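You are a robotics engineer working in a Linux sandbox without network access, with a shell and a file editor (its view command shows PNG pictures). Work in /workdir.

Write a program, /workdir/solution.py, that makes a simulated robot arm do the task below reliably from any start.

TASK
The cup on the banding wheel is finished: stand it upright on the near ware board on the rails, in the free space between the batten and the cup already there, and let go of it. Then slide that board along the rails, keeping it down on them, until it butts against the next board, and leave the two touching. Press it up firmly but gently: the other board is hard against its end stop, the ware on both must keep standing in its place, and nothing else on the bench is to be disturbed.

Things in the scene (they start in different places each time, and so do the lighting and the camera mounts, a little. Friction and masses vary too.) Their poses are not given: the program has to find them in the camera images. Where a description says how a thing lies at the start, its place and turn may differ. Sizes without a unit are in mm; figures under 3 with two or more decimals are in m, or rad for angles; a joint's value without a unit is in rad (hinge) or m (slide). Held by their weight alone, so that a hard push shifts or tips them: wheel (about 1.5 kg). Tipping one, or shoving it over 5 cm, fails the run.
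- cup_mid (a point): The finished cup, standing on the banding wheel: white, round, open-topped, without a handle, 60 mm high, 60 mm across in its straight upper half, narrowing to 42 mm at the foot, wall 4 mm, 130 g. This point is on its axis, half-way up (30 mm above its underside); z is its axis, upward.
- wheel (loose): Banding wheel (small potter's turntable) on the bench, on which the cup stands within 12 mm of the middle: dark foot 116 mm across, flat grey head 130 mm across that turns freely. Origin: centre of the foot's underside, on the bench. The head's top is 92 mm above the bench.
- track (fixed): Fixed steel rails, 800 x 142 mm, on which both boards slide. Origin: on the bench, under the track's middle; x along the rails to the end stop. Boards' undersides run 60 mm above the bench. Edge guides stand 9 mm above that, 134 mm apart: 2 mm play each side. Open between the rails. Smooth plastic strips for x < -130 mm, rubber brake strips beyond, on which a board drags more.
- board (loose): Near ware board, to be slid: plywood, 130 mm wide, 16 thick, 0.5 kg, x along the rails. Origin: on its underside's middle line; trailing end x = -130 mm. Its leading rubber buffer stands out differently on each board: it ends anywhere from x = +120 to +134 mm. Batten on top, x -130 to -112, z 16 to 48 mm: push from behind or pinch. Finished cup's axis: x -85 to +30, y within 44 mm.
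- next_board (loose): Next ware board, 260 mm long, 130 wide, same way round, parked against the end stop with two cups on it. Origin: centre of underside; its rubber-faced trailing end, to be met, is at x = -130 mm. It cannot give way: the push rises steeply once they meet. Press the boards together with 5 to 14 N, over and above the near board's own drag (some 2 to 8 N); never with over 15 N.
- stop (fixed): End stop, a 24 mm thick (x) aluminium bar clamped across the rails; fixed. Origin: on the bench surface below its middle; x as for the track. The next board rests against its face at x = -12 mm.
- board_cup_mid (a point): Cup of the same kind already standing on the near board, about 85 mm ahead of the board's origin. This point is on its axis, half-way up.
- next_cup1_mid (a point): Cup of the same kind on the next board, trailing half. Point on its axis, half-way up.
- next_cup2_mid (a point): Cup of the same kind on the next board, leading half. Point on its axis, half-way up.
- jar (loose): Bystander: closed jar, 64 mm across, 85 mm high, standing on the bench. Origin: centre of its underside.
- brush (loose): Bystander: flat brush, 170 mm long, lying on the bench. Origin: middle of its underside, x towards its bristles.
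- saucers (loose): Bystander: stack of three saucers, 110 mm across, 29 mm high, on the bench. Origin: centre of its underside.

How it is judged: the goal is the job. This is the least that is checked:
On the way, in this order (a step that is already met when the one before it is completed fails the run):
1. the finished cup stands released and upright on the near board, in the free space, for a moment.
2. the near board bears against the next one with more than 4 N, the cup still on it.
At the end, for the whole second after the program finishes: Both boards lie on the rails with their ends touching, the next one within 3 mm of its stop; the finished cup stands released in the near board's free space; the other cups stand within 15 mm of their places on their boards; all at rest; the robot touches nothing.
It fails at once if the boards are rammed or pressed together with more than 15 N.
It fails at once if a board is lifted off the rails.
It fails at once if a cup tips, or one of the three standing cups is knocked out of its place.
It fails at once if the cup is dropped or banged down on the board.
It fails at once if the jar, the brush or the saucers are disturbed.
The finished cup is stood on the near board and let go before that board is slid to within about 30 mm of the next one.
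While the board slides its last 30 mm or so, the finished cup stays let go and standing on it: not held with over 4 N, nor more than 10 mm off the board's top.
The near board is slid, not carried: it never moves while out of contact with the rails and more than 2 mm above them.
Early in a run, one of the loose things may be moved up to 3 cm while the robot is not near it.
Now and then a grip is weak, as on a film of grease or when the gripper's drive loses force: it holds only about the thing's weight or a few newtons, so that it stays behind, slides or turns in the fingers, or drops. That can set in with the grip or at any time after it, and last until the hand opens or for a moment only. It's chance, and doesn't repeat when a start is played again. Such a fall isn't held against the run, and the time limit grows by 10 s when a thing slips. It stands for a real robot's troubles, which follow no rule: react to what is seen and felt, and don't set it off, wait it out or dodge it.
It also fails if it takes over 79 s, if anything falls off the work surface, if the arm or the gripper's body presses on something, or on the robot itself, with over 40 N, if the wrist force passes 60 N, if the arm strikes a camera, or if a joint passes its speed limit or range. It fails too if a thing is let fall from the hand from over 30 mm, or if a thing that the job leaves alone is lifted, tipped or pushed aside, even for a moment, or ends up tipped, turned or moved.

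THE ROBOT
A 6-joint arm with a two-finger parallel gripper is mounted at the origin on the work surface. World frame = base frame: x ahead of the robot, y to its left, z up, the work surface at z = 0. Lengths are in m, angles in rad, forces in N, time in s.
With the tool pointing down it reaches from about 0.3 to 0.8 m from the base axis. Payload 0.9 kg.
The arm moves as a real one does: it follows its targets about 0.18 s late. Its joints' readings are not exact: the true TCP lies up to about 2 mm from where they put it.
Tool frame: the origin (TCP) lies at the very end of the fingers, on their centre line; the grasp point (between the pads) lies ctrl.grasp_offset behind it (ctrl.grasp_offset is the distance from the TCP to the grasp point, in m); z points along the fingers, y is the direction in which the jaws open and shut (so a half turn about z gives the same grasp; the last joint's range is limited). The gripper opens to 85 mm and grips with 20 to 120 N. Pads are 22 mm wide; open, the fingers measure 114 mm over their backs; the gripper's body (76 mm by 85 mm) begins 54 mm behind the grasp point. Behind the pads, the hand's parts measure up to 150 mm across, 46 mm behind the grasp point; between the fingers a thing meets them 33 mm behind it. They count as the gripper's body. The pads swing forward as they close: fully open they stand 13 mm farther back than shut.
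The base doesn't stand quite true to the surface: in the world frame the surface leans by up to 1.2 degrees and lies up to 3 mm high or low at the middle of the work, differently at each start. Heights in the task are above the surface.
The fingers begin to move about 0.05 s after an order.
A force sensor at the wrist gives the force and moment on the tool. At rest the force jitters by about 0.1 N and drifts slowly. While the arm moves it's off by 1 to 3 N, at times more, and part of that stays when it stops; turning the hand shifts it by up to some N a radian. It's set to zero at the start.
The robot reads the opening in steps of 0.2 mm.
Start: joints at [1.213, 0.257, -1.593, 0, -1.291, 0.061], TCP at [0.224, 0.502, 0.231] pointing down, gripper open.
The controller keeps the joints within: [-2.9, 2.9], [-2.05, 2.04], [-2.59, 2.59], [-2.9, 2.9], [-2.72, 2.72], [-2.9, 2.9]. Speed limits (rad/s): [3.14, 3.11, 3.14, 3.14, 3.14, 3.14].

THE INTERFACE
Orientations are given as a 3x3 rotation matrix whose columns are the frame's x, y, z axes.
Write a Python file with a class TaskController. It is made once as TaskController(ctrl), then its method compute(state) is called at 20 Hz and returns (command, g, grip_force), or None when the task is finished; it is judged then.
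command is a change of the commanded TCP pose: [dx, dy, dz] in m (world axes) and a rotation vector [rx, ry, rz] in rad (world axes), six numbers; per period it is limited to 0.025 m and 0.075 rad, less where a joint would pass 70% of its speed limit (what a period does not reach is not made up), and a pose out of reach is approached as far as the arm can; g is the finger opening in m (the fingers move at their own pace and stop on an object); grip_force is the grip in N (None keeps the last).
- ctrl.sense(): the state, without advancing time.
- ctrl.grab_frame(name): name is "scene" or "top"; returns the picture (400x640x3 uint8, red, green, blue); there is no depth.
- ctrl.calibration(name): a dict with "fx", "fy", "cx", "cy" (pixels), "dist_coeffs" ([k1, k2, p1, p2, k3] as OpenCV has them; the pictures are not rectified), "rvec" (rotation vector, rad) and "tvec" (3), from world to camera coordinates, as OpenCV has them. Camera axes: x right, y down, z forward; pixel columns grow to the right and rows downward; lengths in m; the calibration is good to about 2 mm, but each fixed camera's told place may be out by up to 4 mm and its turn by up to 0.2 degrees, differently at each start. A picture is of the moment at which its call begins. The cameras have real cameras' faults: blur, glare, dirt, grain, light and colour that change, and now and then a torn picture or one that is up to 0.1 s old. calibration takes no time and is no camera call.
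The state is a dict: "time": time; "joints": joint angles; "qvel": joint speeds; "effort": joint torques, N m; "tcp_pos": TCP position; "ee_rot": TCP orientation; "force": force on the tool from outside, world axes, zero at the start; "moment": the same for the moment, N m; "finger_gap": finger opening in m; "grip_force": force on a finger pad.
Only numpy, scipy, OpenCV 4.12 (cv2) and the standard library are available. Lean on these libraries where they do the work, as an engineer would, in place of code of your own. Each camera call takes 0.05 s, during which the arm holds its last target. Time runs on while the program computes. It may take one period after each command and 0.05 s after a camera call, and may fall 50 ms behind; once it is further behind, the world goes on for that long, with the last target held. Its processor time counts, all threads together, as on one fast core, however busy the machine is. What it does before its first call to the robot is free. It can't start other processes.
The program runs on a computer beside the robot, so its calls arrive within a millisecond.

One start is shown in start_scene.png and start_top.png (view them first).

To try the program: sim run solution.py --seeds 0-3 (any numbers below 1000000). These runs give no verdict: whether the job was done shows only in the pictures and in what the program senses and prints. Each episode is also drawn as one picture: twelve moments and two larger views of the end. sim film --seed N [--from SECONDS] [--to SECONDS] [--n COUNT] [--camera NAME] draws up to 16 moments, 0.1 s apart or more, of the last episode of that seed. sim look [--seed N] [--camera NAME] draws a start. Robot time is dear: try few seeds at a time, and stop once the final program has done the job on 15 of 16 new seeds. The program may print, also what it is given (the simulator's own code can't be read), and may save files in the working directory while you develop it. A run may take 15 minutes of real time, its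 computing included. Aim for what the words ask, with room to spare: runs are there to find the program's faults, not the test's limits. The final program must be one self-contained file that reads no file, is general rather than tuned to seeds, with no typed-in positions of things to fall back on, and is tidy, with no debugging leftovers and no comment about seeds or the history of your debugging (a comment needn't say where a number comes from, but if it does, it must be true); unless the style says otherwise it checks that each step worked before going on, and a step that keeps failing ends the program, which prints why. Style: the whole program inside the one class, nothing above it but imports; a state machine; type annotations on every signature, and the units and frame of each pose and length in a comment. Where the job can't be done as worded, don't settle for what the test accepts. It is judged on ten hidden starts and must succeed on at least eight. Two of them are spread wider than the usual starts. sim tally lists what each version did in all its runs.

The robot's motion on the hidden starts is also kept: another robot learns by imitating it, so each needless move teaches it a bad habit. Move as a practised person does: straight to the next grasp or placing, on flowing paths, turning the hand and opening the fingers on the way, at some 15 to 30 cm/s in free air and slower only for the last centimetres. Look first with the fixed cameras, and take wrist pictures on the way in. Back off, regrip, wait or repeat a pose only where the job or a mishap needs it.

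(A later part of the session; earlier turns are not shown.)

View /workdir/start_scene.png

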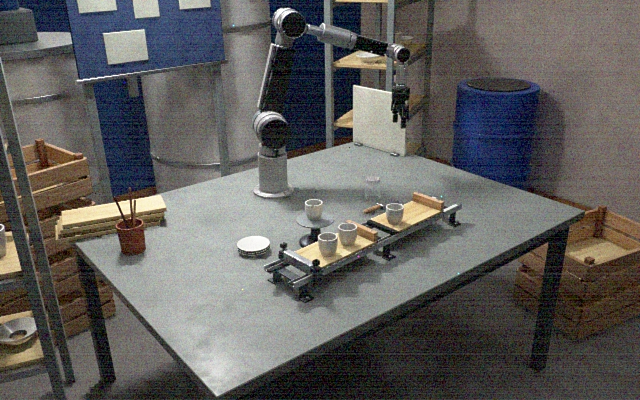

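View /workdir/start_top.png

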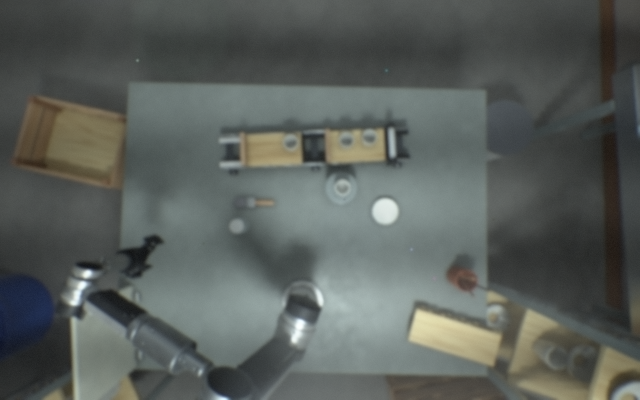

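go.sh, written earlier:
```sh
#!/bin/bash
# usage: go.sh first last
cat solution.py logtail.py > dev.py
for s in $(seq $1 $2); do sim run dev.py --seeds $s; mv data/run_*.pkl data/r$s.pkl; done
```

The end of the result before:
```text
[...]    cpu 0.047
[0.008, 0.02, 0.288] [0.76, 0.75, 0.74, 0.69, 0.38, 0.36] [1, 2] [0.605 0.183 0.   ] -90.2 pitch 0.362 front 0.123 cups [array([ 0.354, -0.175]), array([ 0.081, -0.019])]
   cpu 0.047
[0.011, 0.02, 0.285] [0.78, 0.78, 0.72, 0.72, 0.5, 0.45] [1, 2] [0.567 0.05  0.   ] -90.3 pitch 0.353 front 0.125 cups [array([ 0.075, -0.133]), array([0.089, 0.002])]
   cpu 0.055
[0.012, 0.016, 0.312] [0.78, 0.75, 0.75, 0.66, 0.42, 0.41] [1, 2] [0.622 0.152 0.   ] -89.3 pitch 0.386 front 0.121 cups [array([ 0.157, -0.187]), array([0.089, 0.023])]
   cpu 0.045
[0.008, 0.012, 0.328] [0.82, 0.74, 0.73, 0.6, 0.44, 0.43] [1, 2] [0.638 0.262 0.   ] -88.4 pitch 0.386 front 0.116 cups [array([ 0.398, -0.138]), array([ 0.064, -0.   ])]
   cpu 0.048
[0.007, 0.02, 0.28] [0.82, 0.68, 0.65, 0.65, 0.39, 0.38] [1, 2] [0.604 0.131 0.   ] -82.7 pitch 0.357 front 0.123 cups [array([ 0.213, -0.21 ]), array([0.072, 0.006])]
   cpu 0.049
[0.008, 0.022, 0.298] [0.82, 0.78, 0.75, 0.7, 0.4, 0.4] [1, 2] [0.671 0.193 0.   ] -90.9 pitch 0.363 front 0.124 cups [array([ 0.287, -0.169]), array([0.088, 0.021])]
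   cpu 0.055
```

```bash
cd /workdir; ./go.sh 1 2; ls pics
cat > show.py <<'E'
import pickle,sys,numpy as np
def rd(s):
    f=open(f'data/r{s}.pkl','rb');cal=pickle.load(f);L=[]
    while 1:
        try:L.append(pickle.load(f))
        except EOFError:return cal,L
if __name__=='__main__':
    np.set_printoptions(suppress=True,linewidth=200,formatter={'float':lambda x:'%7.1f'%x})
    cal,L=rd(sys.argv[1]);A=L[-1]['axes'];b=next(l['board'] for l in L if l['board'] is not None)
    t0,t1=map(float,sys.argv[2:4]);k=int(sys.argv[4]) if len(sys.argv)>4 else 1
    for l in [l for l in L if t0<=l['time']<=t1][::k]:
        print('%5.2f %-9s'%(l['time'],l['ph']),(l['sent']-b)@A*1e3,(l['tcp_pos']-b)@A*1e3,l['force']@A,'%.1f %.1f'%(l['finger_gap']*1e3,l['grip_force']))
E
python show.py 1 0 30 | awk '{gsub(/ +/," ");print}'
```

```text
seed 1: ran (23.85 s)
  peaks (forces smoothed over 0.04 s; joint_speed as a share of its limit): {'wrist_N': 18.68, 'joint_speed': 0.28}
  printed:
    [0.018, 0.023, 0.283] [0.77, 0.74, 0.72, 0.67, 0.42, 0.41] [1, 2] [0.634 0.249 0.   ] -81.9 pitch 0.371 front 0.119 cups [array([ 0.31, -0.17]), array([ 0.066, -0.025])]
    0.00 _survey> 3.80 _reach> 4.50 _grip> 8.90 _carry> 9.30 _settle> 9.50 _release> 11.10 _behind> 20.35 _slide> 21.40 _press> 22.55 _leave> 
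seed 1 drawn, picture: /workdir/pics/film_17_1.png
1 run
seed 2: ran (20.8 s)
  peaks (forces smoothed over 0.04 s; joint_speed as a share of its limit): {'wrist_N': 16.07, 'joint_speed': 0.26}
  printed:
    [0.012, 0.02, 0.283] [0.73, 0.71, 0.63, 0.57, 0.41, 0.4] [1, 2] [0.586 0.142 0.   ] -90.6 pitch 0.37 front 0.123 cups [array([ 0.089, -0.133]), array([0.067, 0.013])]
    0.00 _survey> 3.20 _reach> 3.95 _grip> 7.05 _carry> 7.45 _settle> 7.70 _release> 9.30 _behind> 17.30 _slide> 18.35 _press> 19.50 _leave> 
seed 2 drawn, picture: /workdir/pics/film_18_2.png
1 run
film_17_1.png
film_18_2.png
m_scene.png
m_top.png
r.png
z.png
 0.00 _survey [ -304.8 -370.2 230.6] [ -308.0 -371.2 230.7] [ 0.0 0.0 0.0] 85.4 0.0
 0.20 _reach [ -301.7 -369.2 230.5] [ -308.0 -371.2 230.7] [ 0.1 -0.1 -0.2] 85.4 0.0
 0.25 _reach [ -296.7 -367.5 230.4] [ -308.0 -371.2 230.7] [ -0.0 0.0 -0.3] 85.0 0.0
 0.30 _reach [ -290.4 -365.5 230.2] [ -307.6 -371.1 230.6] [ -0.9 -0.2 0.3] 85.0 0.0
 0.35 _reach [ -282.7 -363.0 230.0] [ -305.5 -370.8 230.2] [ -0.8 -0.3 0.6] 85.0 0.0
 0.40 _reach [ -273.5 -360.0 229.7] [ -302.2 -369.9 229.8] [ -0.6 0.1 0.8] 85.0 0.0
 0.45 _reach [ -262.9 -356.6 229.4] [ -297.5 -368.3 229.7] [ -1.0 -0.7 0.3] 85.0 0.0
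 0.50 _reach [ -251.1 -352.8 229.0] [ -291.5 -366.3 229.7] [ -2.1 -0.1 0.9] 85.0 0.0
 0.55 _reach [ -239.3 -348.9 228.7] [ -284.1 -363.7 229.8] [ -2.4 0.7 1.1] 85.0 0.0
 0.60 _reach [ -227.4 -345.0 228.3] [ -275.5 -360.7 229.8] [ -1.2 0.1 -0.0] 85.0 0.0
 0.65 _reach [ -215.5 -341.2 228.0] [ -265.7 -357.4 229.7] [ -0.9 0.1 -1.5] 85.0 0.0
 0.70 _reach [ -203.6 -337.3 227.6] [ -255.0 -353.8 229.5] [ -0.3 0.5 -1.8] 85.0 0.0
 0.75 _reach [ -191.7 -333.5 227.2] [ -243.8 -350.1 229.3] [ -1.2 0.7 -2.7] 85.0 0.0
 0.80 _reach [ -179.8 -329.6 226.9] [ -232.3 -346.2 229.1] [ 0.5 -0.5 0.3] 85.0 0.0
 0.85 _reach [ -168.0 -325.7 226.5] [ -220.7 -342.4 228.9] [ 0.2 -1.0 -0.6] 85.0 0.0
 0.90 _reach [ -156.1 -321.9 226.2] [ -208.9 -338.5 228.6] [ -0.9 0.1 0.0] 85.0 0.0
 0.95 _reach [ -144.2 -318.0 225.8] [ -197.1 -334.6 228.3] [ -0.4 0.4 -0.1] 85.0 0.0
 1.00 _reach [ -132.3 -314.2 225.5] [ -185.2 -330.8 227.9] [ 0.4 0.0 1.6] 85.0 0.0
 1.05 _reach [ -120.4 -310.3 225.1] [ -173.4 -326.9 227.6] [ -0.1 -1.4 1.6] 85.0 0.0
 1.10 _reach [ -108.5 -306.4 224.8] [ -161.5 -323.0 227.3] [ -0.6 -1.6 -0.2] 85.0 0.0
 1.15 _reach [ -96.6 -302.6 224.5] [ -149.6 -319.2 226.9] [ 0.4 -1.8 -2.1] 85.0 0.0
 1.20 _reach [ -84.8 -298.7 224.1] [ -137.8 -315.3 226.6] [ -0.4 0.1 -0.8] 85.0 0.0
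 1.25 _reach [ -72.9 -294.9 223.8] [ -125.9 -311.4 226.2] [ -0.4 0.2 0.3] 85.0 0.0
 1.30 _reach [ -61.0 -291.0 223.4] [ -114.0 -307.6 225.9] [ -0.5 -0.6 2.2] 85.0 0.0
 1.35 _reach [ -49.1 -287.1 223.1] [ -102.1 -303.7 225.6] [ -0.3 -0.1 0.7] 85.0 0.0
 1.40 _reach [ -37.2 -283.3 222.8] [ -90.3 -299.9 225.2] [ -0.8 1.4 -0.6] 85.0 0.0
 1.45 _reach [ -25.3 -279.4 222.4] [ -78.4 -296.0 224.9] [ -1.4 2.4 -0.8] 85.0 0.0
 1.50 _reach [ -13.5 -275.6 222.1] [ -66.5 -292.1 224.5] [ -0.2 0.0 -0.5] 85.0 0.0
 1.55 _reach [ -1.6 -271.7 221.8] [ -54.6 -288.3 224.2] [ -1.4 0.1 0.3] 85.0 0.0
 1.60 _reach [ 10.3 -267.8 221.4] [ -42.8 -284.4 223.9] [ -3.0 -0.6 -1.9] 85.0 0.0
 1.65 _reach [ 22.2 -264.0 221.1] [ -30.9 -280.6 223.5] [ -2.8 -0.6 -0.6] 85.0 0.0
 1.70 _reach [ 34.1 -260.1 220.8] [ -19.0 -276.7 223.2] [ 0.3 -1.3 -0.7] 85.0 0.0
 1.75 _reach [ 46.0 -256.3 220.5] [ -7.2 -272.8 222.9] [ -1.1 -0.4 -0.9] 85.0 0.0
 1.80 _reach [ 57.9 -252.4 220.1] [ 4.7 -269.0 222.6] [ -2.0 -0.9 1.8] 85.0 0.0
 1.85 _reach [ 69.7 -248.5 219.8] [ 16.6 -265.1 222.2] [ -1.1 1.2 3.4] 85.0 0.0
 1.90 _reach [ 81.6 -244.7 219.5] [ 28.5 -261.3 221.9] [ -1.1 0.9 1.4] 85.0 0.0
 1.95 _reach [ 93.5 -240.8 219.2] [ 40.3 -257.4 221.9] [ -1.4 2.3 -0.9] 85.0 0.0
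 2.00 _reach [ 105.4 -237.0 218.9] [ 52.3 -253.9 221.9] [ -0.8 0.5 -0.8] 85.0 0.0
 2.05 _reach [ 117.3 -233.1 218.6] [ 64.4 -250.7 221.7] [ -0.9 0.1 0.6] 85.0 0.0
 2.10 _reach [ 129.2 -229.2 218.3] [ 76.5 -247.8 221.0] [ -0.8 0.1 -0.3] 85.0 0.0
 2.15 _reach [ 141.0 -225.4 218.0] [ 88.4 -244.3 220.5] [ -2.5 0.9 -0.7] 85.0 0.0
 2.20 _reach [ 152.9 -221.5 217.8] [ 100.2 -240.5 220.2] [ -1.6 1.8 -1.8] 85.0 0.0
 2.25 _reach [ 164.8 -217.7 217.5] [ 112.0 -236.6 220.0] [ -0.9 2.5 -0.9] 85.0 0.0
 2.30 _reach [ 176.7 -213.8 217.2] [ 123.8 -232.8 219.7] [ -0.9 2.0 0.4] 85.0 0.0
 2.35 _reach [ 188.6 -209.9 217.0] [ 135.6 -228.9 219.4] [ -1.2 0.5 0.9] 85.0 0.0
 2.40 _reach [ 200.5 -206.1 216.8] [ 147.5 -225.1 219.2] [ 0.7 0.6 1.8] 85.0 0.0
 2.45 _reach [ 212.4 -202.2 216.6] [ 159.3 -221.3 219.0] [ 1.0 -0.1 0.4] 85.0 0.0
 2.50 _reach [ 224.3 -198.4 216.4] [ 171.1 -217.4 218.7] [ -1.3 1.4 0.2] 85.0 0.0
 2.55 _reach [ 236.1 -194.5 216.3] [ 182.9 -213.6 218.5] [ -1.2 0.3 -1.1] 85.0 0.0
 2.60 _reach [ 248.0 -190.6 216.2] [ 194.7 -209.7 218.4] [ -1.7 -0.4 0.7] 85.0 0.0
 2.65 _reach [ 259.9 -186.8 215.4] [ 206.6 -205.8 218.2] [ -0.9 0.9 1.3] 85.0 0.0
 2.70 _reach [ 271.7 -183.0 213.9] [ 218.4 -201.8 218.1] [ 0.9 0.2 1.3] 85.0 0.0
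 2.75 _reach [ 283.3 -179.2 211.1] [ 230.2 -197.8 217.9] [ 0.0 0.1 2.1] 85.0 0.0
 2.80 _reach [ 294.3 -175.6 206.6] [ 242.1 -193.8 217.6] [ -0.0 -0.1 2.0] 85.0 0.0
 2.85 _reach [ 303.9 -172.5 199.3] [ 253.8 -190.1 216.8] [ -0.0 1.1 0.4] 85.0 0.0
 2.90 _reach [ 309.6 -170.7 188.4] [ 265.5 -186.5 215.3] [ -1.1 -0.6 0.5] 85.0 0.0
 2.95 _reach [ 310.4 -170.4 176.0] [ 276.9 -182.6 212.5] [ 0.3 -1.7 1.1] 85.0 0.0
 3.00 _reach [ 310.4 -170.4 163.6] [ 287.5 -179.1 207.9] [ 0.5 -1.0 0.7] 85.0 0.0
 3.05 _reach [ 310.4 -170.4 152.4] [ 296.3 -176.2 200.8] [ 2.3 0.1 -0.3] 85.0 0.0
 3.10 _reach [ 310.4 -170.4 142.8] [ 302.6 -173.7 192.3] [ 0.9 0.2 0.3] 85.0 0.0
 3.15 _reach [ 310.4 -170.4 134.6] [ 306.7 -171.3 182.9] [ 0.3 1.3 1.5] 85.0 0.0
 3.20 _reach [ 310.4 -170.4 128.0] [ 308.9 -170.4 172.4] [ 0.2 2.2 -1.5] 85.0 0.0
 3.25 _reach [ 310.4 -170.4 122.8] [ 309.9 -170.2 162.0] [ -1.3 1.3 -1.6] 85.0 0.0
 3.30 _reach [ 310.4 -170.4 119.1] [ 310.4 -170.2 152.4] [ -0.8 0.2 -1.0] 85.0 0.0
 3.35 _reach [ 310.4 -170.4 117.0] [ 310.6 -170.2 143.9] [ 0.6 -1.2 -1.0] 85.0 0.0
 3.40 _reach [ 310.4 -170.4 116.3] [ 310.7 -170.2 136.8] [ 0.5 0.6 -0.1] 85.0 0.0
 3.45 _reach [ 310.4 -170.4 116.3] [ 310.7 -170.1 130.9] [ -0.7 0.2 0.5] 85.0 0.0
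 3.50 _reach [ 310.4 -170.4 116.3] [ 310.7 -170.1 126.2] [ -0.7 0.0 -1.1] 85.0 0.0
 3.55 _reach [ 310.4 -170.4 116.3] [ 310.7 -170.2 122.9] [ -0.9 0.4 -1.1] 85.0 0.0
 3.60 _reach [ 310.4 -170.4 116.3] [ 310.7 -170.2 120.8] [ -0.3 0.5 -1.2] 85.0 0.0
 3.65 _reach [ 310.4 -170.4 116.3] [ 310.7 -170.2 119.5] [ -0.3 0.4 -0.9] 85.0 0.0
 3.70 _reach [ 310.4 -170.4 116.3] [ 310.7 -170.1 118.8] [ -0.2 0.2 -0.6] 85.0 0.0
 3.75 _reach [ 310.4 -170.4 116.3] [ 310.7 -170.0 118.4] [ -0.5 1.0 -0.3] 85.0 0.0
 3.80 _reach [ 310.4 -170.4 116.3] [ 310.6 -170.0 118.1] [ -0.6 0.6 -0.3] 85.0 0.0
 3.85 _grip [ 310.4 -170.4 116.3] [ 310.6 -170.0 117.8] [ -0.9 0.5 -0.5] 85.0 0.0
 3.90 _grip [ 310.4 -170.4 116.3] [ 310.5 -170.1 117.6] [ -0.8 -0.0 -0.1] 79.5 0.0
 3.95 _grip [ 310.4 -170.4 116.3] [ 310.5 -170.1 117.4] [ -0.5 0.1 -0.4] 72.7 0.0
 4.00 _grip [ 310.4 -170.4 116.3] [ 310.5 -170.1 117.3] [ -1.2 1.8 1.3] 65.7 1.5
 4.05 _grip [ 310.4 -170.4 116.3] [ 310.5 -169.9 117.4] [ -2.2 -6.3 20.0] 59.1 29.6
 4.10 _grip [ 310.4 -170.4 116.3] [ 310.6 -169.8 117.5] [ -0.6 0.8 18.6] 59.1 30.7
 4.15 _grip [ 310.4 -170.4 116.3] [ 310.6 -169.8 117.5] [ -0.5 1.1 18.4] 59.1 30.7
 4.20 _grip [ 310.4 -170.4 116.3] [ 310.6 -169.8 117.5] [ -0.5 0.9 18.4] 59.1 30.7
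 4.25 _grip [ 310.4 -170.4 116.3] [ 310.6 -169.8 117.5] [ -0.5 0.9 18.3] 59.1 30.7
 4.30 _grip [ 310.4 -170.4 116.3] [ 310.6 -169.8 117.5] [ -0.7 0.7 18.5] 59.1 30.7
 4.35 _grip [ 310.4 -170.4 116.3] [ 310.6 -169.8 117.5] [ -0.8 0.8 18.6] 59.1 30.7
 4.40 _grip [ 310.4 -170.4 116.3] [ 310.6 -169.8 117.5] [ -0.5 0.9 18.5] 59.1 30.7
 4.45 _grip [ 310.4 -170.4 116.3] [ 310.6 -169.8 117.5] [ -0.5 0.8 18.4] 59.1 30.7
 4.50 _grip [ 310.4 -170.4 117.8] [ 310.6 -169.8 117.5] [ -0.7 1.1 18.7] 59.1 30.7
 4.55 _carry [ 310.4 -170.4 120.7] [ 310.6 -169.8 117.5] [ -0.7 0.9 18.4] 59.1 30.7
 4.60 _carry [ 310.4 -170.4 125.1] [ 310.6 -169.8 117.5] [ -0.6 1.1 18.3] 59.1 30.7
 4.65 _carry [ 310.4 -170.4 131.0] [ 310.6 -169.8 117.5] [ -0.4 -0.1 16.7] 59.1 30.6
 4.70 _carry [ 310.4 -170.4 138.4] [ 310.5 -169.9 117.6] [ 0.4 2.3 4.8] 59.1 30.5
 4.75 _carry [ 310.4 -170.4 147.3] [ 310.1 -171.6 118.1] [ -0.5 1.2 -1.4] 58.9 32.1
 4.80 _carry [ 310.4 -170.4 157.2] [ 309.6 -173.4 120.5] [ -0.7 0.0 -2.2] 58.9 32.1
 4.85 _carry [ 310.4 -170.4 167.2] [ 309.5 -173.6 125.8] [ -0.4 0.8 -2.2] 58.9 32.1
 4.90 _carry [ 310.4 -170.4 177.2] [ 309.7 -172.8 133.6] [ -0.6 0.0 -2.1] 58.9 32.1
 4.95 _carry [ 310.4 -170.4 187.2] [ 309.9 -171.9 142.6] [ 0.8 -0.9 -2.1] 58.9 32.1
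 5.00 _carry [ 305.1 -167.7 191.3] [ 310.0 -171.4 152.0] [ 0.4 -0.8 -0.5] 58.9 32.1
 5.05 _carry [ 296.1 -163.3 191.3] [ 310.1 -171.2 161.6] [ -0.3 -1.4 -1.7] 58.9 32.1
 5.10 _carry [ 287.2 -158.8 191.3] [ 310.1 -170.8 170.9] [ -0.5 0.1 -1.1] 58.9 32.1
 5.15 _carry [ 278.3 -154.3 191.3] [ 308.8 -169.5 178.7] [ 1.5 -0.2 0.2] 58.9 32.1
 5.20 _carry [ 269.3 -149.8 191.3] [ 304.9 -167.1 184.1] [ 0.6 -0.6 -0.2] 58.9 32.1
 5.25 _carry [ 260.4 -145.4 191.3] [ 298.5 -163.7 187.4] [ -0.5 -0.1 -3.7] 58.9 32.1
 5.30 _carry [ 251.4 -140.9 191.3] [ 290.6 -159.8 190.2] [ 0.9 -0.6 -0.3] 58.9 32.1
 5.35 _carry [ 242.5 -136.4 191.3] [ 282.1 -155.4 192.1] [ 1.6 -0.5 -0.7] 58.9 32.1
 5.40 _carry [ 233.5 -131.9 191.3] [ 273.3 -151.1 193.1] [ 0.7 -0.5 -2.2] 58.9 32.1
 5.45 _carry [ 224.6 -127.4 191.3] [ 264.4 -146.7 193.4] [ -0.1 0.8 -1.9] 58.9 32.1
 5.50 _carry [ 215.7 -123.0 191.3] [ 255.5 -142.4 193.4] [ 0.7 -0.2 -1.2] 58.9 32.1
 5.55 _carry [ 206.7 -118.5 191.3] [ 246.6 -138.0 193.5] [ 0.4 1.5 -0.5] 58.9 32.1
 5.60 _carry [ 197.8 -114.0 191.3] [ 237.6 -133.5 193.5] [ -1.5 0.3 -2.3] 58.9 32.1
 5.65 _carry [ 188.8 -109.5 191.3] [ 228.7 -129.1 193.5] [ -0.3 1.5 -2.8] 58.9 32.1
 5.70 _carry [ 179.9 -105.1 191.3] [ 219.8 -124.6 193.5] [ 0.2 -0.6 -2.5] 58.9 32.1
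 5.75 _carry [ 170.9 -100.6 191.3] [ 210.8 -120.1 193.6] [ -2.5 0.8 -2.2] 58.9 32.1
 5.80 _carry [ 162.0 -96.1 191.3] [ 201.9 -115.6 193.6] [ -0.3 0.7 -1.9] 58.9 32.1
 5.85 _carry [ 153.1 -91.6 191.3] [ 192.9 -111.2 193.6] [ -0.3 0.1 -1.7] 58.9 32.1
 5.90 _carry [ 144.1 -87.2 191.3] [ 184.0 -106.7 193.6] [ -1.2 -0.7 -1.8] 58.9 32.1
 5.95 _carry [ 135.2 -82.7 191.3] [ 175.1 -102.2 193.7] [ -0.7 -1.1 -2.3] 58.9 32.1
 6.00 _carry [ 126.2 -78.2 191.3] [ 166.1 -97.7 193.7] [ 1.1 -1.4 -0.6] 58.9 32.1
 6.05 _carry [ 117.3 -73.7 191.3] [ 157.2 -93.3 193.7] [ 1.1 0.8 -0.1] 58.9 32.1
 6.10 _carry [ 108.4 -69.3 191.3] [ 148.2 -88.8 193.7] [ -0.9 -0.1 -1.2] 58.9 32.1
 6.15 _carry [ 99.4 -64.8 191.3] [ 139.3 -84.3 193.7] [ -0.7 0.9 -1.5] 58.9 32.1
 6.20 _carry [ 90.5 -60.3 191.3] [ 130.2 -79.7 193.6] [ -1.6 -0.4 -0.7] 58.9 32.1
 6.25 _carry [ 81.5 -55.8 191.3] [ 121.2 -75.2 193.4] [ -1.6 0.5 -0.2] 58.9 32.1
 6.30 _carry [ 72.6 -51.4 191.3] [ 112.2 -70.7 193.2] [ -0.0 0.9 -2.3] 58.9 32.1
 6.35 _carry [ 63.6 -46.9 191.3] [ 103.2 -66.3 193.1] [ -0.2 -0.7 -2.3] 58.9 32.1
 6.40 _carry [ 54.7 -42.4 191.3] [ 94.3 -61.8 193.1] [ -1.9 0.6 -0.6] 58.9 32.1
 6.45 _carry [ 45.8 -37.9 191.3] [ 85.3 -57.3 193.1] [ 0.1 1.1 -2.4] 58.9 32.1
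 6.50 _carry [ 36.8 -33.4 191.3] [ 76.4 -52.8 193.2] [ 0.7 0.5 -2.2] 58.9 32.1
 6.55 _carry [ 27.9 -29.0 191.3] [ 67.4 -48.4 193.2] [ -1.9 0.1 -0.4] 58.9 32.1
 6.60 _carry [ 18.9 -24.5 191.3] [ 58.5 -43.9 193.2] [ -0.5 -0.0 -2.4] 58.9 32.1
 6.65 _carry [ 10.0 -20.0 191.3] [ 49.5 -39.4 193.2] [ 0.9 -0.1 -1.4] 58.9 32.1
 6.70 _carry [ 1.0 -15.5 191.3] [ 40.6 -34.9 193.2] [ 2.3 -2.3 -0.5] 58.9 32.1
 6.75 _carry [ -7.9 -11.1 191.3] [ 31.6 -30.5 193.2] [ -0.0 0.9 -0.8] 58.9 32.1
 6.80 _carry [ -16.8 -6.6 191.3] [ 22.7 -26.0 193.3] [ -1.3 -0.6 -3.6] 58.9 32.1
 6.85 _carry [ -25.8 -2.1 191.3] [ 13.7 -21.5 193.3] [ -1.1 0.2 -2.6] 58.9 32.1
 6.90 _carry [ -30.0 0.0 186.0] [ 4.8 -17.0 193.3] [ 0.0 0.3 -2.3] 58.9 32.1
 6.95 _carry [ -30.0 0.0 176.0] [ -4.2 -12.5 193.3] [ -1.1 -1.9 -0.8] 58.9 32.1
 7.00 _carry [ -30.0 0.0 166.0] [ -12.9 -8.1 192.8] [ -0.5 -0.0 -0.7] 58.9 32.1
 7.05 _carry [ -30.0 0.0 156.0] [ -20.1 -4.6 190.4] [ -1.4 2.5 -0.8] 58.9 32.1
 7.10 _carry [ -30.0 0.0 146.2] [ -24.7 -3.4 185.2] [ -1.9 -0.4 0.3] 58.9 32.1
 7.15 _carry [ -30.0 0.0 137.6] [ -27.6 -1.8 178.1] [ -2.9 -0.1 -0.9] 58.9 32.1
 7.20 _carry [ -30.0 0.0 130.5] [ -29.3 0.3 170.7] [ -1.5 -0.2 -1.3] 58.9 32.1
 7.25 _carry [ -30.0 0.0 124.9] [ -29.9 1.0 161.9] [ -0.2 0.3 -1.6] 58.9 32.1
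 7.30 _carry [ -30.0 0.0 120.9] [ -29.9 0.9 152.8] [ 1.3 -0.2 -2.4] 58.9 32.1
 7.35 _carry [ -30.0 0.0 118.3] [ -29.9 0.8 144.2] [ 0.3 -1.5 -1.2] 58.9 32.1
 7.40 _carry [ -30.0 0.0 117.2] [ -29.8 0.6 136.6] [ 0.5 -0.1 -1.8] 58.9 32.1
 7.45 _carry [ -30.0 0.0 116.3] [ -29.8 0.4 130.3] [ -0.5 0.7 -0.7] 58.9 32.1
 7.50 _carry [ -30.0 0.0 115.6] [ -29.7 0.2 125.5] [ 0.0 0.2 -0.8] 58.9 32.1
 7.55 _carry [ -30.0 0.0 114.8] [ -29.8 0.2 122.3] [ 0.3 -0.3 -1.7] 58.9 32.1
 7.60 _carry [ -30.0 0.0 114.1] [ -30.0 0.2 120.1] [ -0.4 0.4 -1.8] 58.9 32.1
 7.65 _carry [ -30.0 0.0 113.3] [ -30.1 0.3 118.7] [ 0.3 0.3 -1.3] 58.9 32.1
 7.70 _carry [ -30.0 0.0 112.6] [ -30.3 0.4 117.6] [ 0.1 0.4 -1.1] 58.9 32.1
 7.75 _carry [ -30.0 0.0 111.8] [ -30.4 0.4 116.7] [ 0.4 0.2 -0.5] 58.9 32.1
 7.80 _carry [ -30.0 0.0 111.1] [ -30.4 0.4 115.8] [ -0.2 0.0 -0.2] 58.9 32.1
 7.85 _carry [ -30.0 0.0 110.3] [ -30.4 0.4 114.9] [ -0.9 -0.0 -1.2] 58.9 32.1
 7.90 _carry [ -30.0 0.0 109.6] [ -30.4 0.3 114.0] [ -0.2 0.2 -1.1] 58.9 32.1
 7.95 _carry [ -30.0 0.0 108.8] [ -30.4 0.3 113.1] [ -0.1 0.9 -0.9] 58.9 32.1
 8.00 _carry [ -30.0 0.0 108.1] [ -30.4 0.3 112.2] [ -0.4 0.3 -0.7] 58.9 32.1
 8.05 _carry [ -30.0 0.0 107.3] [ -30.4 0.2 111.4] [ -0.8 0.1 -1.4] 58.9 32.1
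 8.10 _carry [ -30.0 0.0 106.6] [ -30.4 0.2 110.6] [ -0.5 0.0 -0.7] 58.9 32.1
 8.15 _carry [ -30.0 0.0 105.8] [ -30.4 0.2 109.8] [ -0.1 0.6 -0.9] 58.9 32.1
 8.20 _carry [ -30.0 0.0 105.1] [ -30.4 0.2 109.0] [ -1.0 0.7 -1.4] 58.9 32.1
 8.25 _carry [ -30.0 -0.0 104.3] [ -30.4 0.2 108.2] [ -0.6 -0.1 -1.3] 58.9 32.1
 8.30 _carry [ -30.0 -0.0 103.6] [ -30.4 0.1 107.4] [ -0.7 -0.1 -0.7] 58.9 32.1
 8.35 _carry [ -30.0 -0.0 102.8] [ -30.4 0.2 106.7] [ -0.3 -0.0 -1.2] 58.9 32.1
 8.40 _carry [ -30.0 -0.0 102.1] [ -30.4 0.2 105.9] [ -0.2 0.6 -0.9] 58.9 32.1
 8.45 _carry [ -30.0 -0.0 101.3] [ -30.4 0.1 105.2] [ -0.5 0.6 -1.6] 58.9 32.1
 8.50 _carry [ -30.0 0.0 100.6] [ -30.4 0.1 104.4] [ -0.4 0.5 -1.3] 58.9 32.1
 8.55 _carry [ -30.0 0.0 99.8] [ -30.4 0.1 103.7] [ -0.8 0.1 -1.1] 58.9 32.1
 8.60 _carry [ -30.0 0.0 99.1] [ -30.4 0.1 102.9] [ -1.0 -0.0 -1.5] 58.9 32.1
< truncated lines 191-268 >
...0 1.5
12.55 _slide [ -87.5 -0.0 82.0] [ -98.9 0.1 82.5] [ -3.6 0.9 0.3] 0.0 1.5
12.60 _slide [ -85.0 0.0 82.0] [ -96.4 0.1 82.5] [ -4.1 0.2 -0.1] 0.0 1.5
12.65 _slide [ -82.5 0.0 82.0] [ -93.8 0.1 82.5] [ -3.9 0.4 0.1] 0.0 1.5
12.70 _slide [ -80.0 0.0 82.0] [ -91.3 0.1 82.5] [ -3.6 -0.1 0.6] 0.0 1.6
12.75 _slide [ -77.5 -0.0 82.0] [ -88.8 0.1 82.5] [ -3.0 -0.6 -0.1] 0.0 1.6
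12.80 _slide [ -75.0 -0.0 82.0] [ -86.3 0.1 82.5] [ -3.5 0.4 -0.8] 0.0 1.6
12.85 _slide [ -72.5 0.0 82.0] [ -83.8 0.1 82.5] [ -4.0 0.7 -0.8] 0.0 1.6
12.90 _slide [ -70.0 0.0 82.0] [ -81.3 0.1 82.5] [ -3.9 1.8 -0.8] 0.0 1.6
12.95 _slide [ -67.5 -0.0 82.0] [ -78.8 0.1 82.5] [ -4.1 0.7 0.0] 0.0 1.6
13.00 _slide [ -65.0 0.0 82.0] [ -76.3 0.1 82.5] [ -2.7 0.1 -0.2] 0.0 1.6
13.05 _slide [ -62.5 0.0 82.0] [ -73.8 0.1 82.5] [ -4.2 -0.1 -0.5] 0.0 1.6
13.10 _slide [ -60.0 0.0 82.0] [ -71.3 0.1 82.5] [ -4.6 0.0 -0.9] 0.0 1.7
13.15 _slide [ -57.5 -0.0 82.0] [ -68.8 0.2 82.5] [ -4.5 0.1 -0.4] 0.0 1.7
13.20 _slide [ -55.0 0.0 82.0] [ -66.3 0.1 82.5] [ -3.9 -0.0 -0.4] 0.0 1.7
13.25 _slide [ -52.5 0.0 82.0] [ -63.8 0.1 82.5] [ -4.7 1.4 -0.8] 0.0 1.7
13.30 _slide [ -50.5 0.0 82.0] [ -61.3 0.1 82.5] [ -4.7 0.9 -0.8] 0.0 1.7
13.35 _slide [ -49.7 0.0 82.0] [ -58.8 0.1 82.5] [ -3.7 0.9 -1.4] 0.0 1.7
13.40 _slide [ -49.5 0.0 82.0] [ -56.3 0.1 82.5] [ -3.4 0.2 -1.4] 0.0 1.7
13.45 _slide [ -49.2 0.0 82.0] [ -54.0 0.1 82.5] [ -2.9 -0.1 -1.3] 0.0 1.6
13.50 _slide [ -49.0 0.0 82.0] [ -52.2 0.1 82.5] [ -3.7 -0.1 -1.6] 0.0 1.6
13.55 _slide [ -48.7 0.0 82.0] [ -50.9 0.1 82.5] [ -3.8 0.4 -1.5] 0.0 1.6
13.60 _slide [ -48.5 0.0 82.0] [ -50.2 0.2 82.5] [ -3.4 0.3 -1.8] 0.0 1.7
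13.65 _slide [ -48.2 -0.0 82.0] [ -49.8 0.2 82.5] [ -3.9 0.7 -1.8] 0.0 1.7
13.70 _slide [ -48.0 0.0 82.0] [ -49.6 0.2 82.5] [ -4.0 0.2 -2.0] 0.0 1.7
13.75 _slide [ -47.7 0.0 82.0] [ -49.4 0.2 82.5] [ -4.0 0.5 -1.5] 0.0 1.8
13.80 _slide [ -47.5 -0.0 82.0] [ -49.1 0.1 82.5] [ -4.0 0.6 -1.8] 0.0 1.8
13.85 _slide [ -47.2 0.0 82.0] [ -48.9 0.1 82.5] [ -4.3 0.6 -2.1] 0.0 1.8
13.90 _slide [ -47.0 0.0 82.0] [ -48.6 0.1 82.5] [ -4.3 0.5 -1.8] 0.0 1.8
13.95 _slide [ -46.7 0.0 82.0] [ -48.4 0.1 82.5] [ -4.3 0.1 -1.8] 0.0 1.8
14.00 _slide [ -46.5 0.0 82.0] [ -48.1 0.1 82.5] [ -4.1 0.4 -1.6] 0.0 1.8
14.05 _slide [ -46.2 0.0 82.0] [ -47.8 0.1 82.5] [ -4.2 0.4 -1.6] 0.0 1.8
14.10 _slide [ -46.0 -0.0 82.0] [ -47.4 0.1 82.5] [ -4.4 0.1 -1.6] 0.0 1.7
14.15 _slide [ -45.7 0.0 82.0] [ -47.1 0.1 82.5] [ -4.1 0.6 -1.6] 0.0 1.8
14.20 _slide [ -45.5 0.0 82.0] [ -46.9 0.2 82.5] [ -4.2 0.6 -1.4] 0.0 1.8
14.25 _slide [ -45.2 0.0 82.0] [ -46.6 0.2 82.5] [ -4.1 0.4 -1.2] 0.0 1.8
14.30 _slide [ -45.0 -0.0 82.0] [ -46.3 0.2 82.5] [ -4.2 0.3 -1.7] 0.0 1.8
14.35 _slide [ -44.7 0.0 82.0] [ -46.1 0.2 82.5] [ -4.0 0.2 -1.6] 0.0 1.8
14.40 _slide [ -44.5 -0.0 82.0] [ -45.8 0.2 82.5] [ -4.2 0.1 -1.6] 0.0 1.8
14.45 _slide [ -44.2 0.0 82.0] [ -45.6 0.2 82.5] [ -4.4 -0.4 -1.9] 0.0 1.8
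14.50 _slide [ -44.0 0.0 82.0] [ -45.4 0.1 82.5] [ -4.6 -0.1 -2.4] 0.0 1.8
14.55 _slide [ -43.7 0.0 82.0] [ -45.1 0.2 82.5] [ -4.3 0.0 -2.0] 0.0 1.8
14.60 _slide [ -43.5 -0.0 82.0] [ -44.9 0.2 82.5] [ -4.4 0.4 -2.1] 0.0 1.8
14.65 _slide [ -43.2 0.0 82.0] [ -44.6 0.1 82.5] [ -3.9 0.2 -1.8] 0.0 1.8
14.70 _slide [ -43.0 0.0 82.0] [ -44.4 0.1 82.5] [ -4.2 0.7 -1.9] 0.0 1.8
14.75 _slide [ -42.7 0.0 82.0] [ -44.1 0.1 82.5] [ -3.9 0.5 -2.0] 0.0 1.8
14.80 _slide [ -42.5 0.0 82.0] [ -43.9 0.1 82.5] [ -4.2 0.3 -2.0] 0.0 1.8
14.85 _slide [ -42.2 0.0 82.0] [ -43.6 0.1 82.5] [ -4.3 0.2 -1.5] 0.0 1.8
14.90 _slide [ -42.0 0.0 82.0] [ -43.4 0.1 82.5] [ -4.3 0.3 -1.9] 0.0 1.8
14.95 _slide [ -41.7 0.0 82.0] [ -43.2 0.1 82.5] [ -4.1 0.0 -2.0] 0.0 1.8
15.00 _slide [ -41.5 0.0 82.0] [ -42.9 0.1 82.5] [ -3.9 0.3 -1.8] 0.0 1.8
15.05 _slide [ -41.2 0.0 82.0] [ -42.6 0.1 82.5] [ -4.3 0.0 -2.0] 0.0 1.7
15.10 _slide [ -41.0 0.0 82.0] [ -42.3 0.2 82.5] [ -3.5 0.0 -1.8] 0.0 1.8
15.15 _slide [ -40.7 0.0 82.0] [ -42.0 0.2 82.5] [ -3.6 -0.0 -2.1] 0.0 1.8
15.20 _slide [ -40.5 0.0 82.0] [ -41.8 0.2 82.5] [ -3.7 0.2 -2.3] 0.0 1.8
15.25 _slide [ -40.2 -0.0 82.0] [ -41.6 0.2 82.5] [ -4.1 0.2 -2.4] 0.0 1.8
15.30 _slide [ -40.0 0.0 82.0] [ -41.3 0.2 82.5] [ -4.3 -0.1 -2.4] 0.0 1.8
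15.35 _slide [ -39.7 -0.0 82.0] [ -41.1 0.2 82.5] [ -3.8 0.4 -2.0] 0.0 1.8
15.40 _slide [ -39.5 0.0 82.0] [ -40.8 0.2 82.5] [ -4.0 0.5 -2.1] 0.0 1.8
15.45 _slide [ -39.2 0.0 82.0] [ -40.6 0.2 82.5] [ -3.7 0.2 -2.0] 0.0 1.8
15.50 _slide [ -39.0 0.0 82.0] [ -40.3 0.2 82.5] [ -3.8 0.4 -2.3] 0.0 1.8
15.55 _slide [ -38.7 -0.0 82.0] [ -40.1 0.2 82.5] [ -3.9 0.2 -2.2] 0.0 1.8
15.60 _slide [ -38.5 -0.0 82.0] [ -39.9 0.2 82.5] [ -3.7 0.0 -2.4] 0.0 1.8
15.65 _slide [ -38.2 0.0 82.0] [ -39.6 0.1 82.5] [ -3.9 0.1 -2.5] 0.0 1.8
15.70 _slide [ -38.0 0.0 82.0] [ -39.4 0.1 82.5] [ -3.5 -0.0 -2.6] 0.0 1.8
15.75 _slide [ -37.7 0.0 82.0] [ -39.1 0.1 82.5] [ -4.3 -0.1 -2.7] 0.0 1.8
15.80 _slide [ -37.5 0.0 82.0] [ -38.9 0.1 82.5] [ -4.0 0.2 -2.7] 0.0 1.8
15.85 _slide [ -37.2 0.0 82.0] [ -38.6 0.1 82.5] [ -4.1 0.0 -2.1] 0.0 1.8
15.90 _slide [ -37.0 -0.0 82.0] [ -38.4 0.1 82.5] [ -4.0 0.0 -2.5] 0.0 1.8
15.95 _slide [ -36.7 0.0 82.0] [ -38.2 0.1 82.5] [ -3.9 -0.1 -2.2] 0.0 1.8
16.00 _slide [ -36.5 0.0 82.0] [ -37.9 0.1 82.5] [ -3.7 -0.1 -2.3] 0.0 1.8
16.05 _slide [ -36.2 0.0 82.0] [ -37.7 0.1 82.5] [ -4.0 -0.2 -2.3] 0.0 1.8
16.10 _slide [ -36.0 0.0 82.0] [ -37.4 0.1 82.5] [ -3.9 -0.3 -2.1] 0.0 1.8
16.15 _slide [ -35.7 0.0 82.0] [ -37.1 0.2 82.5] [ -3.9 0.1 -2.3] 0.0 1.7
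16.20 _slide [ -35.5 -0.0 82.0] [ -36.8 0.2 82.5] [ -4.1 -0.5 -2.2] 0.0 1.8
16.25 _slide [ -35.2 0.0 82.0] [ -36.6 0.2 82.5] [ -4.0 -0.1 -2.4] 0.0 1.8
16.30 _slide [ -35.0 0.0 82.0] [ -36.3 0.2 82.5] [ -4.3 0.0 -2.3] 0.0 1.8
16.35 _slide [ -34.7 0.0 82.0] [ -36.1 0.2 82.5] [ -3.9 -0.2 -2.3] 0.0 1.8
16.40 _slide [ -34.5 0.0 82.0] [ -35.8 0.2 82.5] [ -3.8 0.1 -2.3] 0.0 1.8
16.45 _slide [ -34.2 0.0 82.0] [ -35.6 0.2 82.5] [ -4.0 0.2 -2.3] 0.0 1.8
16.50 _slide [ -34.0 -0.0 82.0] [ -35.3 0.2 82.5] [ -3.8 -0.0 -2.4] 0.0 1.8
16.55 _slide [ -33.7 0.0 82.0] [ -35.1 0.2 82.5] [ -4.2 -0.2 -2.5] 0.0 1.8
16.60 _slide [ -33.5 0.0 82.0] [ -34.9 0.2 82.5] [ -4.1 0.0 -2.4] 0.0 1.8
16.65 _slide [ -33.2 0.0 82.0] [ -34.6 0.2 82.5] [ -4.1 0.1 -2.1] 0.0 1.8
16.70 _slide [ -33.0 0.0 82.0] [ -34.4 0.2 82.5] [ -4.1 -0.2 -2.2] 0.0 1.8
16.75 _slide [ -32.7 0.0 82.0] [ -34.1 0.2 82.5] [ -4.2 -0.3 -1.8] 0.0 1.8
16.80 _slide [ -32.5 0.0 82.0] [ -33.9 0.2 82.6] [ -4.0 -0.0 -2.3] 0.0 1.8
16.85 _slide [ -32.2 0.0 82.0] [ -33.6 0.2 82.5] [ -4.1 0.0 -2.3] 0.0 1.8
16.90 _slide [ -32.0 0.0 82.0] [ -33.4 0.2 82.5] [ -4.0 0.3 -2.3] 0.0 1.8
16.95 _slide [ -31.7 0.0 82.0] [ -33.1 0.1 82.5] [ -3.9 -0.2 -2.0] 0.0 1.8
17.00 _slide [ -31.5 0.0 82.0] [ -32.9 0.1 82.5] [ -4.1 0.0 -2.0] 0.0 1.8
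17.05 _slide [ -31.2 0.0 82.0] [ -32.6 0.1 82.5] [ -4.0 0.1 -2.2] 0.0 1.8
17.10 _slide [ -31.0 0.0 82.0] [ -32.4 0.1 82.5] [ -4.2 0.0 -2.3] 0.0 1.8
17.15 _slide [ -30.7 0.0 82.0] [ -32.2 0.1 82.5] [ -4.3 0.4 -2.3] 0.0 1.8
17.20 _slide [ -30.5 0.0 82.0] [ -31.9 0.1 82.5] [ -4.3 0.2 -2.5] 0.0 1.8
17.25 _slide [ -30.2 0.0 82.0] [ -31.6 0.2 82.5] [ -4.1 0.1 -2.6] 0.0 1.7
17.30 _slide [ -30.0 0.0 82.0] [ -31.3 0.2 82.5] [ -4.2 -0.0 -2.4] 0.0 1.8
17.35 _slide [ -29.7 0.0 82.0] [ -31.0 0.2 82.5] [ -4.0 0.2 -3.0] 0.0 1.8
17.40 _slide [ -29.5 0.0 82.0] [ -30.8 0.2 82.5] [ -3.9 0.2 -2.5] 0.0 1.8
17.45 _slide [ -29.2 0.0 82.0] [ -30.6 0.2 82.5] [ -4.3 0.2 -2.1] 0.0 1.8
17.50 _slide [ -29.0 0.0 82.0] [ -30.3 0.2 82.5] [ -4.1 0.4 -2.7] 0.0 1.8
17.55 _slide [ -28.7 0.0 82.0] [ -30.1 0.2 82.5] [ -4.2 0.3 -2.7] 0.0 1.8
17.60 _slide [ -28.5 0.0 82.0] [ -29.8 0.2 82.5] [ -4.1 0.3 -2.3] 0.0 1.8
17.65 _slide [ -28.2 0.0 82.0] [ -29.6 0.2 82.5] [ -4.0 0.0 -2.6] 0.0 1.8
17.70 _slide [ -28.0 0.0 82.0] [ -29.3 0.2 82.5] [ -4.5 0.5 -2.8] 0.0 1.8
17.75 _slide [ -27.7 0.0 82.0] [ -29.1 0.2 82.5] [ -4.2 0.4 -2.3] 0.0 1.8
17.80 _slide [ -27.5 0.0 82.0] [ -28.9 0.2 82.5] [ -4.4 0.0 -2.6] 0.0 1.8
17.85 _slide [ -27.2 0.0 82.0] [ -28.6 0.2 82.5] [ -4.4 0.6 -2.3] 0.0 1.8
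17.90 _slide [ -27.0 0.0 82.0] [ -28.4 0.2 82.5] [ -4.5 0.5 -2.6] 0.0 1.8
17.95 _slide [ -26.7 0.0 82.0] [ -28.1 0.2 82.5] [ -4.4 0.2 -2.5] 0.0 1.8
18.00 _slide [ -26.5 0.0 82.0] [ -27.9 0.1 82.5] [ -4.4 0.2 -2.2] 0.0 1.8
18.05 _slide [ -26.2 0.0 82.0] [ -27.6 0.1 82.5] [ -4.4 0.3 -2.4] 0.0 1.8
18.10 _slide [ -26.0 0.0 82.0] [ -27.4 0.1 82.5] [ -4.2 0.5 -2.4] 0.0 1.8
18.15 _slide [ -25.7 0.0 82.0] [ -27.1 0.1 82.5] [ -4.1 0.3 -2.6] 0.0 1.8
18.20 _slide [ -25.5 0.0 82.0] [ -26.9 0.1 82.5] [ -4.0 0.5 -2.2] 0.0 1.8
18.25 _slide [ -25.2 0.0 82.0] [ -26.6 0.1 82.5] [ -3.8 0.5 -2.0] 0.0 1.8
18.30 _slide [ -25.0 -0.0 82.0] [ -26.4 0.1 82.5] [ -4.1 0.5 -2.4] 0.0 1.8
18.35 _slide [ -24.7 0.0 82.0] [ -26.2 0.1 82.5] [ -4.0 0.4 -2.2] 0.0 1.8
18.40 _slide [ -24.5 0.0 82.0] [ -25.8 0.2 82.5] [ -3.6 0.6 -2.6] 0.0 1.7
18.45 _slide [ -24.2 0.0 82.0] [ -25.5 0.2 82.5] [ -4.2 -0.2 -2.3] 0.0 1.8
18.50 _slide [ -24.0 0.0 82.0] [ -25.3 0.2 82.5] [ -4.0 -0.2 -2.2] 0.0 1.8
18.55 _slide [ -23.7 0.0 82.0] [ -25.1 0.2 82.5] [ -4.1 -0.0 -2.3] 0.0 1.8
18.60 _slide [ -23.5 0.0 82.0] [ -24.8 0.2 82.5] [ -4.1 -0.1 -2.6] 0.0 1.8
18.65 _slide [ -23.2 0.0 82.0] [ -24.6 0.2 82.5] [ -4.1 0.2 -2.7] 0.0 1.8
18.70 _slide [ -23.0 0.0 82.0] [ -24.3 0.2 82.5] [ -3.9 0.4 -2.4] 0.0 1.8
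18.75 _slide [ -22.7 0.0 82.0] [ -24.1 0.2 82.5] [ -3.7 0.3 -2.3] 0.0 1.8
18.80 _slide [ -22.5 0.0 82.0] [ -23.8 0.2 82.5] [ -3.8 0.4 -2.7] 0.0 1.8
18.85 _slide [ -22.2 0.0 82.0] [ -23.6 0.2 82.5] [ -4.1 0.7 -2.5] 0.0 1.8
18.90 _slide [ -22.0 0.0 82.0] [ -23.3 0.2 82.5] [ -3.6 0.3 -2.3] 0.0 1.8
18.95 _slide [ -21.7 0.0 82.0] [ -23.1 0.2 82.5] [ -3.7 0.6 -2.8] 0.0 1.8
19.00 _slide [ -21.5 0.0 82.0] [ -22.9 0.2 82.5] [ -3.8 0.3 -2.8] 0.0 1.8
19.05 _slide [ -21.2 0.0 82.0] [ -22.6 0.1 82.5] [ -3.9 0.4 -2.8] 0.0 1.8
19.10 _slide [ -21.0 0.0 82.0] [ -22.4 0.2 82.5] [ -3.9 0.4 -2.8] 0.0 1.8
19.15 _slide [ -20.7 0.0 82.0] [ -22.1 0.1 82.5] [ -3.3 0.2 -3.0] 0.0 1.8
19.20 _slide [ -20.5 0.0 82.0] [ -21.9 0.2 82.5] [ -3.6 0.1 -2.5] 0.0 1.8
19.25 _slide [ -20.2 0.0 82.0] [ -21.6 0.1 82.5] [ -3.4 0.5 -2.1] 0.0 1.8
19.30 _slide [ -20.0 0.0 82.0] [ -21.4 0.2 82.5] [ -3.6 0.3 -2.9] 0.0 1.8
19.35 _slide [ -19.7 0.0 82.0] [ -21.1 0.1 82.5] [ -3.9 0.4 -2.8] 0.0 1.8
19.40 _slide [ -19.5 0.0 82.0] [ -20.9 0.1 82.5] [ -3.5 0.8 -2.8] 0.0 1.8
19.45 _slide [ -19.2 0.0 82.0] [ -20.7 0.1 82.5] [ -3.3 0.5 -2.5] 0.0 1.8
19.50 _slide [ -19.0 0.0 82.0] [ -20.4 0.1 82.5] [ -3.9 0.3 -2.4] 0.0 1.8
19.55 _slide [ -18.7 0.0 82.0] [ -20.1 0.2 82.5] [ -3.7 0.4 -3.0] 0.0 1.7
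19.60 _slide [ -18.5 0.0 82.0] [ -19.8 0.2 82.5] [ -3.7 0.2 -2.4] 0.0 1.8
19.65 _slide [ -18.2 0.0 82.0] [ -19.5 0.2 82.5] [ -3.8 0.2 -2.7] 0.0 1.8
19.70 _slide [ -18.0 0.0 82.0] [ -19.3 0.2 82.5] [ -3.5 -0.1 -2.5] 0.0 1.8
19.75 _slide [ -17.7 0.0 82.0] [ -19.1 0.2 82.5] [ -3.5 -0.0 -2.7] 0.0 1.8
19.80 _slide [ -17.5 0.0 82.0] [ -18.8 0.2 82.5] [ -4.3 0.3 -2.9] 0.0 2.3
19.85 _slide [ -17.2 0.0 82.0] [ -18.8 0.3 82.5] [ -5.4 0.1 -3.2] 0.0 2.6
19.90 _slide [ -17.0 0.0 82.0] [ -18.7 0.3 82.6] [ -5.9 0.3 -3.7] 0.0 2.8
19.95 _slide [ -16.7 0.0 82.0] [ -18.6 0.4 82.6] [ -6.2 0.6 -3.5] 0.0 3.0
20.00 _slide [ -16.5 0.0 82.0] [ -18.5 0.5 82.6] [ -6.5 0.8 -3.7] 0.0 3.1
20.05 _slide [ -16.2 0.0 82.0] [ -18.3 0.5 82.6] [ -6.5 0.7 -3.8] 0.0 3.1
20.10 _slide [ -16.0 0.0 82.0] [ -18.1 0.5 82.6] [ -6.7 0.8 -4.2] 0.0 3.2
20.15 _slide [ -15.7 0.0 82.0] [ -18.0 0.6 82.6] [ -8.0 0.7 -3.8] 0.0 3.8
20.20 _slide [ -15.5 0.0 82.0] [ -18.0 0.7 82.7] [ -9.0 1.0 -3.4] 0.0 4.2
20.25 _slide [ -15.2 0.0 82.0] [ -17.9 0.8 82.7] [ -9.2 1.3 -3.8] 0.0 4.5
20.30 _slide [ -15.0 0.0 82.0] [ -17.9 0.9 82.8] [ -9.9 1.1 -4.1] 0.0 4.8
20.35 _slide [ -15.0 0.0 82.0] [ -17.8 0.9 82.8] [ -10.4 1.5 -3.9] 0.0 5.1
20.40 _press [ -15.0 0.0 82.0] [ -17.8 1.0 82.9] [ -11.1 1.3 -3.9] 0.0 5.4
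20.45 _press [ -15.0 0.0 82.0] [ -17.8 1.1 83.0] [ -11.8 1.9 -4.1] 0.0 5.6
20.50 _press [ -15.0 0.0 82.0] [ -17.7 1.2 83.0] [ -11.9 1.7 -3.9] 0.0 5.8
20.55 _press [ -15.0 0.0 82.0] [ -17.7 1.2 83.0] [ -11.9 1.7 -3.8] 0.0 5.8
20.60 _press [ -15.0 0.0 82.0] [ -17.7 1.2 83.0] [ -12.2 1.5 -3.8] 0.0 5.8
20.65 _press [ -15.0 0.0 82.0] [ -17.7 1.2 83.0] [ -12.0 1.7 -3.9] 0.0 5.8
20.70 _press [ -15.0 0.0 82.0] [ -17.7 1.2 83.0] [ -12.0 1.8 -3.6] 0.0 5.8
20.75 _press [ -15.0 0.0 82.0] [ -17.7 1.2 83.0] [ -11.8 1.7 -3.8] 0.0 5.8
20.80 _press [ -15.0 0.0 82.0] [ -17.7 1.2 83.0] [ -11.9 1.8 -3.8] 0.0 5.8
20.85 _press [ -15.0 0.0 82.0] [ -17.7 1.2 83.0] [ -11.9 1.6 -3.7] 0.0 5.9
20.90 _press [ -15.0 0.0 82.0] [ -17.7 1.2 83.0] [ -11.7 1.8 -3.7] 0.0 5.9
20.95 _press [ -15.0 0.0 82.0] [ -17.7 1.2 83.0] [ -11.7 1.6 -3.7] 0.0 5.9
21.00 _press [ -15.0 0.0 82.0] [ -17.7 1.2 83.0] [ -11.9 1.6 -3.6] 0.0 5.9
21.05 _press [ -15.0 0.0 82.0] [ -17.7 1.2 83.0] [ -11.9 1.7 -3.6] 0.0 5.9
21.10 _press [ -15.0 0.0 82.0] [ -17.7 1.2 83.0] [ -11.9 1.6 -3.6] 0.0 5.9
21.15 _press [ -15.0 0.0 82.0] [ -17.7 1.2 83.0] [ -11.9 1.7 -3.9] 0.0 5.9
21.20 _press [ -15.0 0.0 82.0] [ -17.7 1.2 83.0] [ -12.1 1.8 -3.6] 0.0 5.9
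21.25 _press [ -15.0 0.0 82.0] [ -17.7 1.2 83.0] [ -11.9 2.0 -3.7] 0.0 5.9
21.30 _press [ -15.0 0.0 82.0] [ -17.7 1.2 83.0] [ -11.9 1.6 -3.6] 0.0 5.9
21.35 _press [ -15.0 0.0 82.0] [ -17.7 1.2 83.0] [ -12.0 1.6 -3.7] 0.0 5.9
21.40 _press [ -15.9 0.0 82.0] [ -17.7 1.2 83.0] [ -12.1 1.8 -3.8] 0.0 5.9
21.45 _leave [ -18.3 0.0 82.6] [ -17.7 1.2 83.0] [ -12.0 1.7 -3.6] 0.0 5.9
21.50 _leave [ -21.6 0.0 84.6] [ -17.7 1.2 83.0] [ -11.9 1.5 -3.4] 0.0 5.9
21.55 _leave [ -24.7 0.0 88.4] [ -17.7 1.2 83.0] [ -12.1 1.8 -3.5] 0.0 5.9
21.60 _leave [ -27.0 0.0 92.9] [ -17.7 1.2 83.0] [ -11.5 1.5 -3.8] 0.0 5.8
21.65 _leave [ -28.8 0.0 97.6] [ -17.9 0.9 83.2] [ -5.6 2.5 -4.9] 0.0 2.6
21.70 _leave [ -30.1 0.0 102.4] [ -18.3 -0.1 84.4] [ -0.8 0.4 -0.5] 0.0 0.3
21.75 _leave [ -31.2 0.0 107.3] [ -19.0 -0.5 87.0] [ 0.8 0.2 -0.4] 0.0 0.0
21.80 _leave [ -32.0 0.0 112.2] [ -21.0 -0.1 91.0] [ -0.7 0.9 0.4] 0.0 0.0
21.85 _leave [ -32.7 0.0 117.1] [ -23.3 0.4 95.7] [ 0.5 0.6 0.9] 0.0 0.0
21.90 _leave [ -33.3 0.0 122.1] [ -25.5 0.7 100.8] [ 0.4 -1.3 0.3] 0.0 0.0
21.95 _leave [ -33.8 0.0 127.1] [ -27.4 0.9 105.9] [ -0.6 0.8 -0.6] 0.0 0.0
22.00 _leave [ -34.1 0.0 132.1] [ -29.0 0.9 111.0] [ -0.4 0.1 -0.5] 0.0 0.0
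22.05 _leave [ -34.4 0.0 137.1] [ -30.5 0.8 116.0] [ 0.5 1.0 0.2] 0.0 0.0
22.10 _leave [ -34.6 0.0 142.1] [ -31.7 0.7 121.0] [ -1.1 0.8 0.2] 0.0 0.0
22.15 _leave [ -34.8 0.0 147.1] [ -32.6 0.6 125.9] [ -0.7 0.9 -0.7] 0.0 0.0
22.20 _leave [ -34.9 0.0 152.1] [ -33.3 0.5 130.8] [ -0.2 0.5 0.2] 0.0 0.0
22.25 _leave [ -35.0 0.0 156.7] [ -33.8 0.4 135.8] [ -0.3 1.7 0.2] 0.0 0.0
22.30 _leave [ -35.0 0.0 159.9] [ -34.2 0.4 140.8] [ -0.3 1.2 0.3] 0.0 0.0
22.35 _leave [ -35.0 0.0 161.7] [ -34.5 0.4 145.7] [ 0.3 -0.4 0.7] 0.0 0.0
22.40 _leave [ -35.0 0.0 162.0] [ -34.8 0.4 150.5] [ -0.9 0.1 0.1] 0.0 0.0
22.45 _leave [ -35.0 0.0 162.0] [ -35.0 0.5 154.7] [ -0.0 0.7 0.4] 0.0 0.0
22.50 _leave [ -35.0 0.0 162.0] [ -35.1 0.6 158.0] [ -0.1 -0.4 1.0] 0.0 0.0
22.55 _leave [ -35.0 0.0 162.0] [ -35.2 0.6 160.2] [ -0.4 0.4 0.2] 0.0 0.0
```

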